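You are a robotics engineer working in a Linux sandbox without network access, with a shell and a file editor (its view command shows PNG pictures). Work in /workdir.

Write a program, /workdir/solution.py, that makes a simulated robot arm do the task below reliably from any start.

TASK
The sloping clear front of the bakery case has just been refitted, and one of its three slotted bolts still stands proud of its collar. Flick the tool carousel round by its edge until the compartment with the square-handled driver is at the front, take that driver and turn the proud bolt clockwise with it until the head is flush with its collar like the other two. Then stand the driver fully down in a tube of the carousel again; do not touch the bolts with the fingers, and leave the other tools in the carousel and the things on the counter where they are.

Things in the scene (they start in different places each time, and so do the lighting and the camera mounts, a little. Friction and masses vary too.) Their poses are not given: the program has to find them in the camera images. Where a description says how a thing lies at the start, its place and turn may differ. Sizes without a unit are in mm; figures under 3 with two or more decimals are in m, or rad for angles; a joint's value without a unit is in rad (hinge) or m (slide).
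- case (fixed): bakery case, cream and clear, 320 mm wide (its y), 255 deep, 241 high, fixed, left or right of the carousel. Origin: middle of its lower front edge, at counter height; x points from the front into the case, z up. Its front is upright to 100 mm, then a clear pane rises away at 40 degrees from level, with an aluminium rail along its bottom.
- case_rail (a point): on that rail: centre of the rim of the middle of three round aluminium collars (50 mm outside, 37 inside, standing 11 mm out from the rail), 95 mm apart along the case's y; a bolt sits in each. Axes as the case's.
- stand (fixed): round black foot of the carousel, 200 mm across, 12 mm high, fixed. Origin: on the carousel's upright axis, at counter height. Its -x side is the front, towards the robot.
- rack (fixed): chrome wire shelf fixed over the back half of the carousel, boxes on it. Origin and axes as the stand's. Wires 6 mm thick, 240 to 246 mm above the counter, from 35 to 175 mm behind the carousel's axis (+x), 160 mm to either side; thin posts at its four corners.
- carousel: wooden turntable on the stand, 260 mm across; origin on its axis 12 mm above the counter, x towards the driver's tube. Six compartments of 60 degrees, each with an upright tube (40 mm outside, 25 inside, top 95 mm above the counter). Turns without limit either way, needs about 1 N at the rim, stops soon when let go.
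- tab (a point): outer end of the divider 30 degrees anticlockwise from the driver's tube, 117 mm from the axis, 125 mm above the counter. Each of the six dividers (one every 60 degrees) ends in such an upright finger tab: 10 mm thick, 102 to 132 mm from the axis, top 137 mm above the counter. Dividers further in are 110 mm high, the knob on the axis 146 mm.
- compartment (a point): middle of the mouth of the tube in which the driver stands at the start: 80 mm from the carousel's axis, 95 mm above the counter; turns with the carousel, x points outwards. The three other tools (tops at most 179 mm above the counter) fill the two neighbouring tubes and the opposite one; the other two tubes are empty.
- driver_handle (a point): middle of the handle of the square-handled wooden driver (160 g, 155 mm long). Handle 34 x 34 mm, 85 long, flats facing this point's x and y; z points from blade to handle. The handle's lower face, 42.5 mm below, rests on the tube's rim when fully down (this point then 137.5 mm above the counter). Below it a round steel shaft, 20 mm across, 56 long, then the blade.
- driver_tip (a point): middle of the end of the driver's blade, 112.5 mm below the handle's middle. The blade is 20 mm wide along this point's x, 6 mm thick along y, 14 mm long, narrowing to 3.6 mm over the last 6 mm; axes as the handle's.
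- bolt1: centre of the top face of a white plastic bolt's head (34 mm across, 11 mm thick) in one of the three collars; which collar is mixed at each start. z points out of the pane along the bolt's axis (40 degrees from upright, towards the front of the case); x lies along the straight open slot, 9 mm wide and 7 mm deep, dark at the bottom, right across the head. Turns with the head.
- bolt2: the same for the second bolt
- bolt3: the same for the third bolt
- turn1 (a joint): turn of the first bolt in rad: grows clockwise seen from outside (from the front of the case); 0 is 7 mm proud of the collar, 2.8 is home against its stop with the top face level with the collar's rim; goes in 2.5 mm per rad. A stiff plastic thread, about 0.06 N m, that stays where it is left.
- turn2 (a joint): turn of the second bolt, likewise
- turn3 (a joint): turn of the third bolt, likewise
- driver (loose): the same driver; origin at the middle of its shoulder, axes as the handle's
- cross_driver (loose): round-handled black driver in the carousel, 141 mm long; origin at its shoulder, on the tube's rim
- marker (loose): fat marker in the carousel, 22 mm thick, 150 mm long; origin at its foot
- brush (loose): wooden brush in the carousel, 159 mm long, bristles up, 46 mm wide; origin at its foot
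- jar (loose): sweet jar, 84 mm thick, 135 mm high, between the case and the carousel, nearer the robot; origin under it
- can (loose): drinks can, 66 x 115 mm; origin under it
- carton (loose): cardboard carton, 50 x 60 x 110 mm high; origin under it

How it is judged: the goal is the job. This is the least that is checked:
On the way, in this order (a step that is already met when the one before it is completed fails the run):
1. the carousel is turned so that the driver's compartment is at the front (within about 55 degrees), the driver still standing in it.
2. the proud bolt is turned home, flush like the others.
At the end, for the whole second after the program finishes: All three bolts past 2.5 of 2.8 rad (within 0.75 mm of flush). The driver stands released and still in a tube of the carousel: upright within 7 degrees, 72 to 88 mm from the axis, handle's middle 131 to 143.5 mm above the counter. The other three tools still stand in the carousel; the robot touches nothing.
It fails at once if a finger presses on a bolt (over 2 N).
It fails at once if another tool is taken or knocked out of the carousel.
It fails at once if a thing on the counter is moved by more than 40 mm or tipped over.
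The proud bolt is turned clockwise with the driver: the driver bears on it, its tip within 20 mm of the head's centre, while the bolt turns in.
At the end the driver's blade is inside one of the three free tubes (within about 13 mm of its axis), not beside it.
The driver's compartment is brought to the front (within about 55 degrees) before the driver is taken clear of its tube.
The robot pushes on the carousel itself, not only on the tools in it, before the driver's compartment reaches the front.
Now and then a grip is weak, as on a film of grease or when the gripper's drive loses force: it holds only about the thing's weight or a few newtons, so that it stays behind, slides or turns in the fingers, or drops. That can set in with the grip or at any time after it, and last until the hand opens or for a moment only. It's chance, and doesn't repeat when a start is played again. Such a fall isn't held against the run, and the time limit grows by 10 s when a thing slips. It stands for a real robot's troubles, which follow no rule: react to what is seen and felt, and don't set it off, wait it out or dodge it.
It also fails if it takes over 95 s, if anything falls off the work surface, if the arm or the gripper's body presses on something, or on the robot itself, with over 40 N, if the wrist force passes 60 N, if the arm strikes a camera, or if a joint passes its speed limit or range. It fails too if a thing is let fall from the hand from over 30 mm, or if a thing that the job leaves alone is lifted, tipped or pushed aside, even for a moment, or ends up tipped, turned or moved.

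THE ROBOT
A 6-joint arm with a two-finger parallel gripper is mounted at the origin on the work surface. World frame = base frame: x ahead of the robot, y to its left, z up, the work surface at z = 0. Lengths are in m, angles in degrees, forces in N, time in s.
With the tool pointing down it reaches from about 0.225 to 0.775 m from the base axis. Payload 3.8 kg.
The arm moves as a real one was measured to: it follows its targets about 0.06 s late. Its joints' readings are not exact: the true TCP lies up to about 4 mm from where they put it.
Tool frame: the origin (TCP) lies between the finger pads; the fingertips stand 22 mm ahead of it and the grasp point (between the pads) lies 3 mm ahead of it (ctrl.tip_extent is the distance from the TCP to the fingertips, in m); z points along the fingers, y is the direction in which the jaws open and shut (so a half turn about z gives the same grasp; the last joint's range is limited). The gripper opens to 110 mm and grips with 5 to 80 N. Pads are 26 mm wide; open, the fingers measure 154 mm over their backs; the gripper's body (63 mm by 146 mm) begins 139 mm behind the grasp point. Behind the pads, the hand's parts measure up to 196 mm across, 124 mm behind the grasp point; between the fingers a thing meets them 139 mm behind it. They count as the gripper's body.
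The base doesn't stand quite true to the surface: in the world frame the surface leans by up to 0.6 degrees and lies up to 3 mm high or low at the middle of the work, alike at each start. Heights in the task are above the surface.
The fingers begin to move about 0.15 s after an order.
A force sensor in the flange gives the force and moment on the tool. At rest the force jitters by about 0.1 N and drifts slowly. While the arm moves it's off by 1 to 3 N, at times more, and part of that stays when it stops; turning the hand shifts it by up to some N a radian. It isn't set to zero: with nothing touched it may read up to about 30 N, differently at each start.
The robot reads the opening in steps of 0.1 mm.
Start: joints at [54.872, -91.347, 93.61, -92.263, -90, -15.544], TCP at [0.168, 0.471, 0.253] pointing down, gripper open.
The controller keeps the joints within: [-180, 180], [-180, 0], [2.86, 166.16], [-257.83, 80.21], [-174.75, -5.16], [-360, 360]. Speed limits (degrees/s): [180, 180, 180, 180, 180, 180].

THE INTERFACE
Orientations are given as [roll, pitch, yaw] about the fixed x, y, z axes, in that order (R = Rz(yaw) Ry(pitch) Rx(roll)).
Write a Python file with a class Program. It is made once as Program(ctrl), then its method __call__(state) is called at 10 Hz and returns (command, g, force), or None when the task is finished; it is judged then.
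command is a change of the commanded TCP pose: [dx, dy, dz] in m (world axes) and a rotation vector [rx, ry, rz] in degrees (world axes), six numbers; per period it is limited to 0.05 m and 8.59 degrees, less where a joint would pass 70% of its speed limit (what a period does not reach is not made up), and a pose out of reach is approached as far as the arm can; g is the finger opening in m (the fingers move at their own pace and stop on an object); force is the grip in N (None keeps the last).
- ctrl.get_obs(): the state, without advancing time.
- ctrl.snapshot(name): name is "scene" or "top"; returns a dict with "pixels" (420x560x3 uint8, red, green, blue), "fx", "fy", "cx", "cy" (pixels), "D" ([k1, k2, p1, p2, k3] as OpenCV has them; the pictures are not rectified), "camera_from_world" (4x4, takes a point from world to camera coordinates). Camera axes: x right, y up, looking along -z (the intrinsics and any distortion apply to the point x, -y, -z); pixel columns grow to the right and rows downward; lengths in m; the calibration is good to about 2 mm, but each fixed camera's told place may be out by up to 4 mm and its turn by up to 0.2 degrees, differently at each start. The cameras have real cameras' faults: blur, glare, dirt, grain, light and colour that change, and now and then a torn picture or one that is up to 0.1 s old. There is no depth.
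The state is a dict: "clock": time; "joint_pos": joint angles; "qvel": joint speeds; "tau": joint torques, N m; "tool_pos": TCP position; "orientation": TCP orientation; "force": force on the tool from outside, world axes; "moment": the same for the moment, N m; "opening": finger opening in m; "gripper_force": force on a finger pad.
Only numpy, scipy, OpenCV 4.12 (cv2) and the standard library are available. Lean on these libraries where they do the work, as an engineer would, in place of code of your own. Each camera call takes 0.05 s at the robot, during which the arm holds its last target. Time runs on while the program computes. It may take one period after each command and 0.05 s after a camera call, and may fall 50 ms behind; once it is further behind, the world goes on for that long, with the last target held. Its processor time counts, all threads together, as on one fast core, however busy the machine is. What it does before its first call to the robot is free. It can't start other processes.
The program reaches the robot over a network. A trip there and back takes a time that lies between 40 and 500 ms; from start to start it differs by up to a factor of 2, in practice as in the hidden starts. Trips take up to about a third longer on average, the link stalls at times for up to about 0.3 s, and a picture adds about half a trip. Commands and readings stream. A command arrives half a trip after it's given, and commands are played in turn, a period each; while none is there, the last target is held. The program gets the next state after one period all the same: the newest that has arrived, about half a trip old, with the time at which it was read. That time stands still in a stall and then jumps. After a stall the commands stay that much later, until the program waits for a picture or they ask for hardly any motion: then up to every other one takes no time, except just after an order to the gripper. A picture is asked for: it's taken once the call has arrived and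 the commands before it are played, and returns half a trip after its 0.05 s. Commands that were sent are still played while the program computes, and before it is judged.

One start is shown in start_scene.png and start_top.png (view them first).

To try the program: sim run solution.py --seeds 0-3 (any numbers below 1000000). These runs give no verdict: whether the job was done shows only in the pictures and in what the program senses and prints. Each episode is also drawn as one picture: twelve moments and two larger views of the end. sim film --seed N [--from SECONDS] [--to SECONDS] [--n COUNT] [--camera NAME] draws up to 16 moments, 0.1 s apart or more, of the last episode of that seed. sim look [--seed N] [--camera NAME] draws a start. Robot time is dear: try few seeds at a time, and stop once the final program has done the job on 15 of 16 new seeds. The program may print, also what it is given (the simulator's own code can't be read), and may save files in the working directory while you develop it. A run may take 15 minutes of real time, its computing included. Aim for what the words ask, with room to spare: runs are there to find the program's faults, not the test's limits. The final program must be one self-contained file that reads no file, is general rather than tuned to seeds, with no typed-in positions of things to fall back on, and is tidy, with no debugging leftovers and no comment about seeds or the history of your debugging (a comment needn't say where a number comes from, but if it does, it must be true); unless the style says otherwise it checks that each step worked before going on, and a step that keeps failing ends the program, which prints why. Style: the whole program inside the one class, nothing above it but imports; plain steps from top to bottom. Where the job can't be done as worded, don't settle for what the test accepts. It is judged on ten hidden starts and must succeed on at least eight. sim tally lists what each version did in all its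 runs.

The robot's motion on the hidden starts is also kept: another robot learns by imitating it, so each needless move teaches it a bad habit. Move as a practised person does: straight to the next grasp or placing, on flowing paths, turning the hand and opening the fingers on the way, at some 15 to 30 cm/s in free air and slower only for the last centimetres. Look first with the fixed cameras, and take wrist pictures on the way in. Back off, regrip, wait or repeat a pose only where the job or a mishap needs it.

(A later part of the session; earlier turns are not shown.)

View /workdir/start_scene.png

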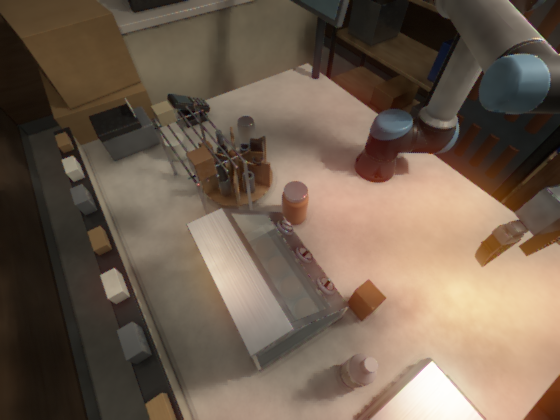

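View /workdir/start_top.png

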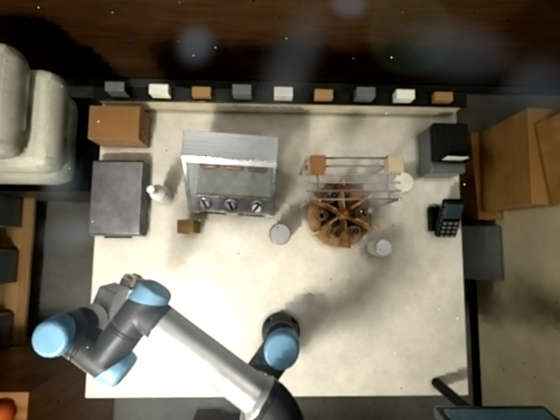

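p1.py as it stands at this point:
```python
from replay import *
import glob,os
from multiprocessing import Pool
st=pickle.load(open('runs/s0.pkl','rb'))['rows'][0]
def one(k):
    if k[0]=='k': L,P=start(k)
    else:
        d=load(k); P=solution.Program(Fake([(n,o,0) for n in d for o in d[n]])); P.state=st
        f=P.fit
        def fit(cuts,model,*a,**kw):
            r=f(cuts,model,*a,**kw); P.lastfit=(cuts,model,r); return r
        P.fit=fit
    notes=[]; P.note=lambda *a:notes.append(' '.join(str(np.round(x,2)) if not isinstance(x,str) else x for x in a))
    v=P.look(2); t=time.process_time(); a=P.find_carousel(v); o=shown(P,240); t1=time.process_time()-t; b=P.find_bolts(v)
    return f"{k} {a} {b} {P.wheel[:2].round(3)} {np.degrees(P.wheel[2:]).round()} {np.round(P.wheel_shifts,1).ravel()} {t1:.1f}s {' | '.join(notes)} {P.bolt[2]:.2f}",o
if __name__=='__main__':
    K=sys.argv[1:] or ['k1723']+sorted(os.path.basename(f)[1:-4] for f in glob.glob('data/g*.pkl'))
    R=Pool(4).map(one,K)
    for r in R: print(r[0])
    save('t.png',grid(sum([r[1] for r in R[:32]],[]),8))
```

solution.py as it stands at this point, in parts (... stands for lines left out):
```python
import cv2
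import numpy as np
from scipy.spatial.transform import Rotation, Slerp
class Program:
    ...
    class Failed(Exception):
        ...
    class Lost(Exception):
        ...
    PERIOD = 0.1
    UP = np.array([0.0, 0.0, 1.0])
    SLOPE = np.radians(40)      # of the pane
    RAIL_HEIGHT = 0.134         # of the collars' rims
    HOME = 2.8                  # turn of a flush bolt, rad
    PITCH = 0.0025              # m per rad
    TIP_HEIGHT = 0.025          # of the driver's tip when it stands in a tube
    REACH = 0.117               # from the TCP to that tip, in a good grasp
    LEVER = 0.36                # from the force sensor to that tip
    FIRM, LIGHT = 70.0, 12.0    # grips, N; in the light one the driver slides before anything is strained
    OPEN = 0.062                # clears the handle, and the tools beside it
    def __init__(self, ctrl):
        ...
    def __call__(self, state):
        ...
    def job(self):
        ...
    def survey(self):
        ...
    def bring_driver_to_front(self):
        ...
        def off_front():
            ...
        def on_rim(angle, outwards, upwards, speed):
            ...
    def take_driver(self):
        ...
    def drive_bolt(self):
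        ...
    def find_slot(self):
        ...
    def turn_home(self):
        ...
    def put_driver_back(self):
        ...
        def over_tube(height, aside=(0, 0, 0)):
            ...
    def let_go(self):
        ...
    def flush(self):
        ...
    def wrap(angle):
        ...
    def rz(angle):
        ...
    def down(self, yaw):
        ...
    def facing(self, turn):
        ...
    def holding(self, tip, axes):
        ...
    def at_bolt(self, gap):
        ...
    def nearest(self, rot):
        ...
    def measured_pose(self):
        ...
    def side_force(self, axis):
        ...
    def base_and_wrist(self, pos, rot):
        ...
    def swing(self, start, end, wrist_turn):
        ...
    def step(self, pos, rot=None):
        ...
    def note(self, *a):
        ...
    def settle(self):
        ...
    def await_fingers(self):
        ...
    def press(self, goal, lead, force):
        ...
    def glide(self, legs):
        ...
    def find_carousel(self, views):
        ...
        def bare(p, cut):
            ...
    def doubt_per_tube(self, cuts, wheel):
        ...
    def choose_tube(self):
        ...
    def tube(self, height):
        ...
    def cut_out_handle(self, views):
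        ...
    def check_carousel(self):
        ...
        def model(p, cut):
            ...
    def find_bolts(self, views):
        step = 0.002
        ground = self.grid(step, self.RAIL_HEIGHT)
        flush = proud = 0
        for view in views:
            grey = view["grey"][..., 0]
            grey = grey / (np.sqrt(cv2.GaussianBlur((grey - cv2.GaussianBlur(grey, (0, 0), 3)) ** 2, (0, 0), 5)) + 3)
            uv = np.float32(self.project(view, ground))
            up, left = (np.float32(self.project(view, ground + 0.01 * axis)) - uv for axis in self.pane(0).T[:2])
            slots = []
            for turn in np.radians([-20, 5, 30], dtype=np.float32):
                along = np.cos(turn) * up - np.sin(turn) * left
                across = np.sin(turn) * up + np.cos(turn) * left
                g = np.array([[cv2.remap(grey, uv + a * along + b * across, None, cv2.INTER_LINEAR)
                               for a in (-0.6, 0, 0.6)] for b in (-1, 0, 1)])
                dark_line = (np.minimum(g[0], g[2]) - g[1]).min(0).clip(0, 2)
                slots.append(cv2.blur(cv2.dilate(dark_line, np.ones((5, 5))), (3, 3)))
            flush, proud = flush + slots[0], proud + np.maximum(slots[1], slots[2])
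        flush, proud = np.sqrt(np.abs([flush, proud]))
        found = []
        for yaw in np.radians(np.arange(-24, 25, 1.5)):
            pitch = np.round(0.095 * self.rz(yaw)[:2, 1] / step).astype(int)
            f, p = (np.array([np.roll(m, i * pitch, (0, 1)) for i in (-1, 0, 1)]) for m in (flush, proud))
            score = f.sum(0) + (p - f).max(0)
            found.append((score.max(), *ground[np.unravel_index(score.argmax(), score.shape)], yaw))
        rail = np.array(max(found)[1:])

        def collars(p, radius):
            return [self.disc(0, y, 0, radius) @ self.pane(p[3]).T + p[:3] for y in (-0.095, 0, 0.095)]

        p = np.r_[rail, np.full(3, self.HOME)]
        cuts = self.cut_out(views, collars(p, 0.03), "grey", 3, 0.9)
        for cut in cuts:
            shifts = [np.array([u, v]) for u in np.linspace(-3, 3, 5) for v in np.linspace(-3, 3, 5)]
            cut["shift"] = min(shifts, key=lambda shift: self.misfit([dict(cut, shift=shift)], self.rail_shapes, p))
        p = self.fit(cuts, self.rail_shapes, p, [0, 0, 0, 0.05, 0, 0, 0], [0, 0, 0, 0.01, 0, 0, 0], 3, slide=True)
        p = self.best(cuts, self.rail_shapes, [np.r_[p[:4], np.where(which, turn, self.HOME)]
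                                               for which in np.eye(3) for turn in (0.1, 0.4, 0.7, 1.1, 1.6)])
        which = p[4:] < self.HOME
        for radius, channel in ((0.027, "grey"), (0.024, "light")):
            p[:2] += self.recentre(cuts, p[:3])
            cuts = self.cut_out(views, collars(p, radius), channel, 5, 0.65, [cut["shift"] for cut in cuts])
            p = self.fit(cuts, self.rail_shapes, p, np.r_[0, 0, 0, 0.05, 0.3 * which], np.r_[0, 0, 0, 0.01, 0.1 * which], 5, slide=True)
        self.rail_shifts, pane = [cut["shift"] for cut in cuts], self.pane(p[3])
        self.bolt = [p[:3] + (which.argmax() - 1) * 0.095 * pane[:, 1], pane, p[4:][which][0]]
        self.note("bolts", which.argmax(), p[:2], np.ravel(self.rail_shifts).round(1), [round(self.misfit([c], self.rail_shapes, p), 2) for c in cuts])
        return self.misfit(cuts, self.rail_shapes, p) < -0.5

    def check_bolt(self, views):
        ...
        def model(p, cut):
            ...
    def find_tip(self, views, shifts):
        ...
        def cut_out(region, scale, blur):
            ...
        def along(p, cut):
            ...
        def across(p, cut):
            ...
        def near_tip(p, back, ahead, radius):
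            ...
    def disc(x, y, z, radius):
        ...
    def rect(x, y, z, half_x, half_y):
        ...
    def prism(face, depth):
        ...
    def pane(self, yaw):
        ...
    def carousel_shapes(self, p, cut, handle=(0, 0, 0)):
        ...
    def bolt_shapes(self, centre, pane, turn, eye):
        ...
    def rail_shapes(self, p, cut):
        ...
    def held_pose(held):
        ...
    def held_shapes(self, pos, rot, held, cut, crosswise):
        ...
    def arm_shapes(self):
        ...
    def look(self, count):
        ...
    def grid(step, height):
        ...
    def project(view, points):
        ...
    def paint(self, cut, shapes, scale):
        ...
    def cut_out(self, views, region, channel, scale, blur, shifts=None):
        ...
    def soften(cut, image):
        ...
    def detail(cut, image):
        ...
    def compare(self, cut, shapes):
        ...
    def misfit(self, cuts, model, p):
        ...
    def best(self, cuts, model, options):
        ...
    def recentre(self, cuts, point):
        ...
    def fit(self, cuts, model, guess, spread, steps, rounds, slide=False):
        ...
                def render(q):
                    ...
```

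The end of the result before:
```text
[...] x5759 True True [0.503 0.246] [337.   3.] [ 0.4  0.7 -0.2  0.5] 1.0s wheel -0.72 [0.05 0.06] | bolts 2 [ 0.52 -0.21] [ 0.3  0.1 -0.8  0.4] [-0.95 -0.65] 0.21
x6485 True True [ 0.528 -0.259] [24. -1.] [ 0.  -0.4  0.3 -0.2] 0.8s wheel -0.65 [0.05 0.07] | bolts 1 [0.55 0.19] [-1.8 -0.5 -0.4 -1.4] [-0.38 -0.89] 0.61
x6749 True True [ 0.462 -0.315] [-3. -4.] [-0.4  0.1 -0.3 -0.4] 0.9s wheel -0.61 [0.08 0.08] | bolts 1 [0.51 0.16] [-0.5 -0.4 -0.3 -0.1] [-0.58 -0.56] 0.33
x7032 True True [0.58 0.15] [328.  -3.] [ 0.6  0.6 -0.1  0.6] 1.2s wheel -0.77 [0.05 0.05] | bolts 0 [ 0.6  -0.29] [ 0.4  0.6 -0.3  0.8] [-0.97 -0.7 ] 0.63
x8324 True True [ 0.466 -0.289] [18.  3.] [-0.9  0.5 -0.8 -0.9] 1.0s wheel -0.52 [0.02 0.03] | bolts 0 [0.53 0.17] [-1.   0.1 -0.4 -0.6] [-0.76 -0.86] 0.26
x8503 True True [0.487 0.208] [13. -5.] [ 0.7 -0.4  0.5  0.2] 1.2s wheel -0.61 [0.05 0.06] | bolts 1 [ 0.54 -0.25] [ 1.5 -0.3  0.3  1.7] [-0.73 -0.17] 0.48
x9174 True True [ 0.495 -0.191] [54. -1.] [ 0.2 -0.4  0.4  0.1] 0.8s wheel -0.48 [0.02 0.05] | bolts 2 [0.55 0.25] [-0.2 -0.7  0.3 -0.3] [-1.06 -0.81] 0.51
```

```bash
cd /workdir; python3 - <<'E'
s=open('solution.py').read()
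def between(a,b,new):
    global s
    i=s.index(a); j=s.index(b,i); s=s[:i]+new+s[j:]
between('        p = np.r_[rail, np.full(3','        for radius, channel','''        cuts = self.cut_out(views, collars(rail, 0.03), "grey", 3, 0.9, self.wheel_shifts)
        p = self.best(cuts, self.rail_shapes, [
            self.fit(cuts, self.rail_shapes, np.r_[rail, np.where(which, 0.35, self.HOME)],
                     np.r_[0.01, 0.01, 0, 0.05, 0.3 * which], np.r_[0.0015, 0.0015, 0, 0.015, 0.15 * which], 4) for which in np.eye(3)])
        which = p[4:] != self.HOME
''')
s=s.replace("which = p[4:] != self.HOME","which = np.abs(p[4:] - self.HOME) > 0.2")
s=s.replace('''            p[:2] += self.recentre(cuts, p[:3])
''','')
s=s.replace('''        step = 0.002
        ground = self.grid(step, self.RAIL_HEIGHT)
        flush = proud = 0
        for view in views:
''','''        step = 0.002
        ground = self.grid(step, self.RAIL_HEIGHT)
        flush = proud = 0
        views = [dict(view, shift=shift) for view, shift in zip(views, self.wheel_shifts)]
        for view in views:
''').replace('"grey", 3, 0.9, self.wheel_shifts)','"grey", 3, 0.9)').replace('np.ones((5, 5))','np.ones((3, 3))')
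open('solution.py','w').write(s)
E
OMP_NUM_THREADS=1 python3 p1.py | sed 's/np.float32//g; s/True True \[[^]]*\] \[[^]]*\]//; s/wheel.*|//'
```

```text
k1723  [ 0.1  0.3 -0.2  0.2] 1.2s  bolts 2 [ 0.53 -0.27] [-0.1  0.1 -0.8  0. ] [-0.65 -0.68] 0.14
0  [-0.6 -0.2 -0.1 -0.4] 0.9s  bolts 1 [ 0.52 -0.15] [-0.5 -0.1 -0.2 -0.1] [-1.2  -0.69] 0.23
1  [-0.5  1.  -1.  -0. ] 0.8s  bolts 1 [0.57 0.2 ] [-0.5  0.5 -1.  -0.1] [-0.45 -0.81] 0.43
10  [ 0.1  0.6 -0.4  0.3] 0.8s  bolts 1 [ 0.58 -0.31] [-0.   0.5 -0.3  0.1] [-1.37 -0.65] 0.44
11  [ 0.1  0.3 -0.2  0.2] 1.1s  bolts 2 [ 0.53 -0.27] [-0.1  0.  -0.8  0. ] [-0.69 -0.66] 0.13
2  [-0.3  0.4 -0.4  0. ] 1.2s  bolts 1 [ 0.49 -0.18] [-0.4  0.3 -1.8 -0.3] [-0.79 -0.65] 0.20
3  [ 0.1  0.1 -0.1  0.2] 1.0s  bolts 1 [0.58 0.17] [ 0.1 -0.4  0.1  0.1] [-0.81 -0.93] 0.67
4  [ 0.2 -0.9  0.7 -0.2] 1.1s  bolts 1 [ 0.55 -0.33] [ 0.2 -0.8  0.5  0. ] [-1.06 -0.86] 0.44
5  [-0.7  0.4 -0.6 -0.5] 0.7s  bolts 0 [0.59 0.24] [-0.4 -0.  -0.3 -0.4] [-1.07 -1.02] 0.44
6  [-0.3  0.1 -0.2 -0.2] 1.0s  bolts 2 [ 0.53 -0.26] [-0.4  0.1 -0.2 -0.2] [-0.93 -0.65] 0.11
7  [ 0.1 -1.1  0.9 -0.6] 1.0s  bolts 1 [0.51 0.16] [ 0.2 -1.2  0.9 -0.4] [-1.06 -0.73] 0.14
8  [-0.5  0.  -0.2 -0.3] 1.2s  bolts 1 [ 0.53 -0.24] [-0.5  0.1 -0.2  0.2] [-0.84 -0.44] 0.34
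9  [-0.3 -0.6  0.3 -0.7] 1.0s  bolts 0 [0.54 0.15] [-0.4 -1.   0.3 -0.6] [-0.5  -0.75] 0.35
x10243  [-0.3  0.7 -0.5  0.1] 1.3s  bolts 1 [ 0.54 -0.23] [-0.3  0.6 -0.4 -0.4] [-1.37 -0.5 ] 0.29
x10919  [-0.   0.5 -0.4  0.2] 0.9s  bolts 2 [0.61 0.23] [0.2 0.4 0.1 0.3] [-1.38 -1.04] 0.19
x1154  [ 0.5 -0.2  0.4  0.4] 1.1s  bolts 0 [0.6  0.22] [ 0.6 -0.3  0.4  0.5] [-1.14 -0.89] 0.55
x12170  [ 0.2 -0.3  0.3 -0. ] 1.1s  bolts 1 [ 0.54 -0.35] [ 0.1 -0.4 -0.1 -0.5] [-0.95 -0.47] 0.53
x12237  [-0.7  0.  -0.3 -0.9] 0.7s  bolts 0 [0.52 0.13] [-0.7 -0.2 -0.4 -0.6] [-0.86 -0.61] 0.53
x13146  [0.8 0.1 0.2 0.5] 0.8s  bolts 0 [ 0.62 -0.25] [ 0.7  0.   0.2 -0.2] [-1.49 -0.63] 0.11
x13606  [-0.9  0.3 -0.5 -0.5] 1.1s  bolts 1 [ 0.49 -0.32] [-1.   0.2 -0.5 -0.5] [-0.88 -0.44] 0.60
x14387  [-1.2 -0.4 -0.2 -0.9] 1.1s  bolts 1 [ 0.59 -0.29] [-1.3 -0.4 -0.5 -0.8] [-0.88 -0.65] 0.61
x1519  [-0.7  0.5 -0.7 -0.5] 0.8s  bolts 0 [0.57 0.32] [-0.7  0.4 -0.5 -0.4] [-1.34 -1.02] 0.21
x15325  [ 0.6  0.5 -0.1  0.9] 0.7s  bolts 2 [0.55 0.3 ] [ 0.5  0.2 -0.1  0.8] [-1.13 -0.8 ] 0.20
x17277  [0.7 0.1 0.2 0.4] 1.0s  bolts 0 [ 0.54 -0.14] [ 0.6  0.1 -0.   0.4] [-0.8  -0.65] 0.15
x17537  [-1.   0.5 -0.9 -0.8] 0.9s  bolts 2 [0.49 0.22] [-1.1  0.5 -0.9 -1. ] [-1.47 -0.9 ] 0.36
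x18770  [ 1.2 -0.3  0.8  1.3] 0.7s  bolts 1 [0.59 0.19] [ 1.4 -0.5  1.   1.3] [-1.04 -0.88] 0.27
x19972  [-0.5 -0.6  0.2 -0.8] 0.8s  bolts 2 [0.58 0.3 ] [-0.6 -0.8  0.5 -1. ] [-1.21 -0.98] 0.28
x20905  [-0.9 -0.2 -0.2 -0.8] 1.1s  bolts 1 [ 0.57 -0.31] [-1.  -0.1 -0.1 -0.4] [-0.87 -0.55] 0.65
x22738  [ 0.4  1.  -0.6  0.9] 0.8s  bolts 1 [0.59 0.17] [ 0.4  1.  -0.6  1. ] [-0.89 -0.91] 0.33
x23835  [ 0.4 -0.2  0.2  0.2] 0.8s  bolts 2 [ 0.54 -0.3 ] [ 0.3 -0.3 -0.2 -0.1] [-0.94 -0.48] 0.55
x24029  [1.4 0.5 0.2 1. ] 1.2s  bolts 1 [ 0.61 -0.25] [1.4 0.4 0.3 1.1] [-1.07 -0.65] 0.09
x26642  [-0.5 -0.9  0.5 -1. ] 1.0s  bolts 0 [0.5  0.22] [-2.  -0.9  0.2 -1. ] [-0.69 -0.69] 0.52
x27258  [-0.7 -0.9  0.4 -1.3] 0.7s  bolts 2 [0.5  0.15] [-0.8 -1.  -0.  -1.4] [-1.08 -0.74] 0.08
x2869  [ 0.2  0.6 -0.4  0.6] 0.6s  bolts 1 [0.54 0.16] [ 0.   0.5 -0.6  0.4] [-0.94 -0.79] 0.49
x3188  [-0.4  1.  -0.8  0.2] 0.9s  bolts 1 [ 0.5  -0.28] [-0.4  0.7 -1.1  0.5] [-0.82 -0.36] 0.12
x32419  [-1.2 -0.5 -0.2 -1. ] 0.9s  bolts 1 [ 0.51 -0.24] [-1.2 -0.5 -0.2 -0.4] [-0.94 -0.6 ] 0.20
x33829  [ 0.2 -1.3  0.8 -0.4] 1.0s  bolts 2 [ 0.59 -0.18] [ 0.2 -0.9  0.6 -0.3] [-1.26 -0.78] 0.20
x3450  [-0.1 -1.2  0.7 -0.6] 1.0s  bolts 2 [ 0.57 -0.24] [-0.1 -1.1  0.6 -0. ] [-1.07 -0.32] 0.45
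x3537  [ 0.4 -1.1  0.8 -0.2] 0.9s  bolts 2 [ 0.54 -0.24] [ 0.4 -1.   0.1 -0.2] [-1.24 -0.46] 0.42
x36556  [ 0.2 -0.1  0.1  0.1] 0.9s  bolts 1 [ 0.6  -0.27] [ 0.  -0.3 -0.  -0.2] [-0.74 -0.36] 0.16
x37207  [ 1.  -0.9  1.2  0.7] 1.0s  bolts 1 [0.56 0.19] [ 0.9 -1.1  1.1  0.4] [-1.1  -0.64] 0.17
x38006  [-0.6 -0.2 -0.1 -0.4] 1.3s  bolts 1 [ 0.52 -0.12] [-0.6 -0.  -0.2 -0.2] [-1.1  -0.77] 0.19
x38424  [-1.4 -1.5  0.5 -1.5] 1.1s  bolts 0 [ 0.49 -0.29] [-1.4 -1.4 -0.3 -1.3] [-0.89 -0.44] 0.14
x39127  [-0.1 -0.4  0.2 -0.2] 1.3s  bolts 2 [ 0.54 -0.18] [-0.1 -0.5  0.1 -0.4] [-1.34 -0.6 ] 0.10
x39479  [-0.4 -1.3  0.7 -0.8] 1.1s  bolts 1 [ 0.57 -0.28] [-0.5 -1.3  0.4 -0.7] [-0.89 -0.58] 0.49
x4034  [-0.4 -1.2  0.5 -0.8] 1.2s  bolts 0 [ 0.5  -0.18] [-0.5 -1.   0.2 -0.7] [-1.03 -0.72] 0.47
x41737  [-0.1 -0.5  0.4 -0.4] 0.7s  bolts 0 [0.49 0.21] [ 0.1 -0.6  0.5 -0.3] [-0.79 -0.75] 0.58
x42182  [0.8 0.  0.3 0.5] 1.0s  bolts 2 [ 0.51 -0.11] [ 0.8 -0.2 -0.   0.1] [-0.57 -0.27] 0.55
x4257  [-0.  0. -0. -0.] 1.1s  bolts 0 [ 0.49 -0.28] [-0.   0.1 -0.1 -0.1] [-1.03 -0.79] 0.55
x43942  [ 0.6 -1.2  1.  -0.1] 1.0s  bolts 2 [ 0.52 -0.33] [ 0.5 -1.3  0.4 -0.1] [-0.77 -0.29] 0.68
x44165  [-1.2  0.4 -0.7 -0.7] 0.9s  bolts 2 [ 0.5  -0.34] [-1.3  0.1 -0.7 -0.7] [-1.06 -0.34] 0.40
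x46471  [-1.3 -0.  -0.5 -0.7] 1.0s  bolts 0 [ 0.59 -0.16] [-1.3  0.  -0.5 -0.6] [-1.11 -0.78] 0.36
x46793  [-0.1  0.3 -0.2  0.1] 1.1s  bolts 0 [ 0.6 -0.3] [-0.1  0.3 -0.3 -0.1] [-1.46 -0.48] 0.60
x4967  [ 0.4 -0.1  0.2  0.4] 1.0s  bolts 2 [0.58 0.31] [ 0.7 -0.2  0.3  0.5] [-0.68 -0.81] 0.45
x5759  [ 0.4  0.7 -0.2  0.5] 1.2s  bolts 2 [ 0.52 -0.21] [ 0.3  0.5 -0.5  0.2] [-0.95 -0.63] 0.20
x6485  [ 0.  -0.4  0.3 -0.2] 1.0s  bolts 1 [0.55 0.18] [ 0.3 -0.5  0.7  0.1] [-1.32 -0.85] 0.57
x6749  [-0.4  0.1 -0.3 -0.4] 0.7s  bolts 1 [0.51 0.16] [-0.4 -0.1 -0.1 -0.5] [-0.59 -0.56] 0.33
x7032  [ 0.6  0.6 -0.1  0.6] 1.2s  bolts 0 [ 0.6  -0.29] [ 0.6  0.6 -0.3  0.7] [-0.98 -0.71] 0.64
x8324  [-0.9  0.5 -0.8 -0.9] 0.9s  bolts 0 [0.53 0.17] [-0.8  0.  -0.6 -0.8] [-0.77 -0.87] 0.26
x8503  [ 0.7 -0.4  0.5  0.2] 1.1s  bolts 1 [ 0.54 -0.26] [ 0.6 -0.6 -0.2 -0.1] [-0.72 -0.23] 0.49
x9174  [ 0.2 -0.4  0.4  0.1] 0.7s  bolts 2 [0.55 0.25] [-0.3 -0.7  0.3 -0.1] [-1.07 -0.81] 0.51
```

```bash
cd /workdir; cat > p2.py <<'E'
from p1 import *
out=[]
for k in sys.argv[1:]:
    d=load(k); P=solution.Program(Fake([(n,o,0) for n in d for o in d[n]])); P.state=st
    f=P.fit
    def fit(cuts,model,*a,**kw):
        r=f(cuts,model,*a,**kw); P.lastfit=(cuts,model,r); return r
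    P.fit=fit; v=P.look(2); P.find_carousel(v); P.find_bolts(v); out+=shown(P)
    c=P.lastfit[0][0]; (u,vv),(w,h)=c['corner'],c['size']
    out[-2][160:480]=np.vstack([cv2.resize(o['pixels'][vv:vv+h,u:u+w],(480,160),interpolation=cv2.INTER_CUBIC) for o in d['top'][:2]])
save('t.png',grid(out,4))
E
python3 p2.py x26642 2 x8503 x42182
```

View /workdir/t.png

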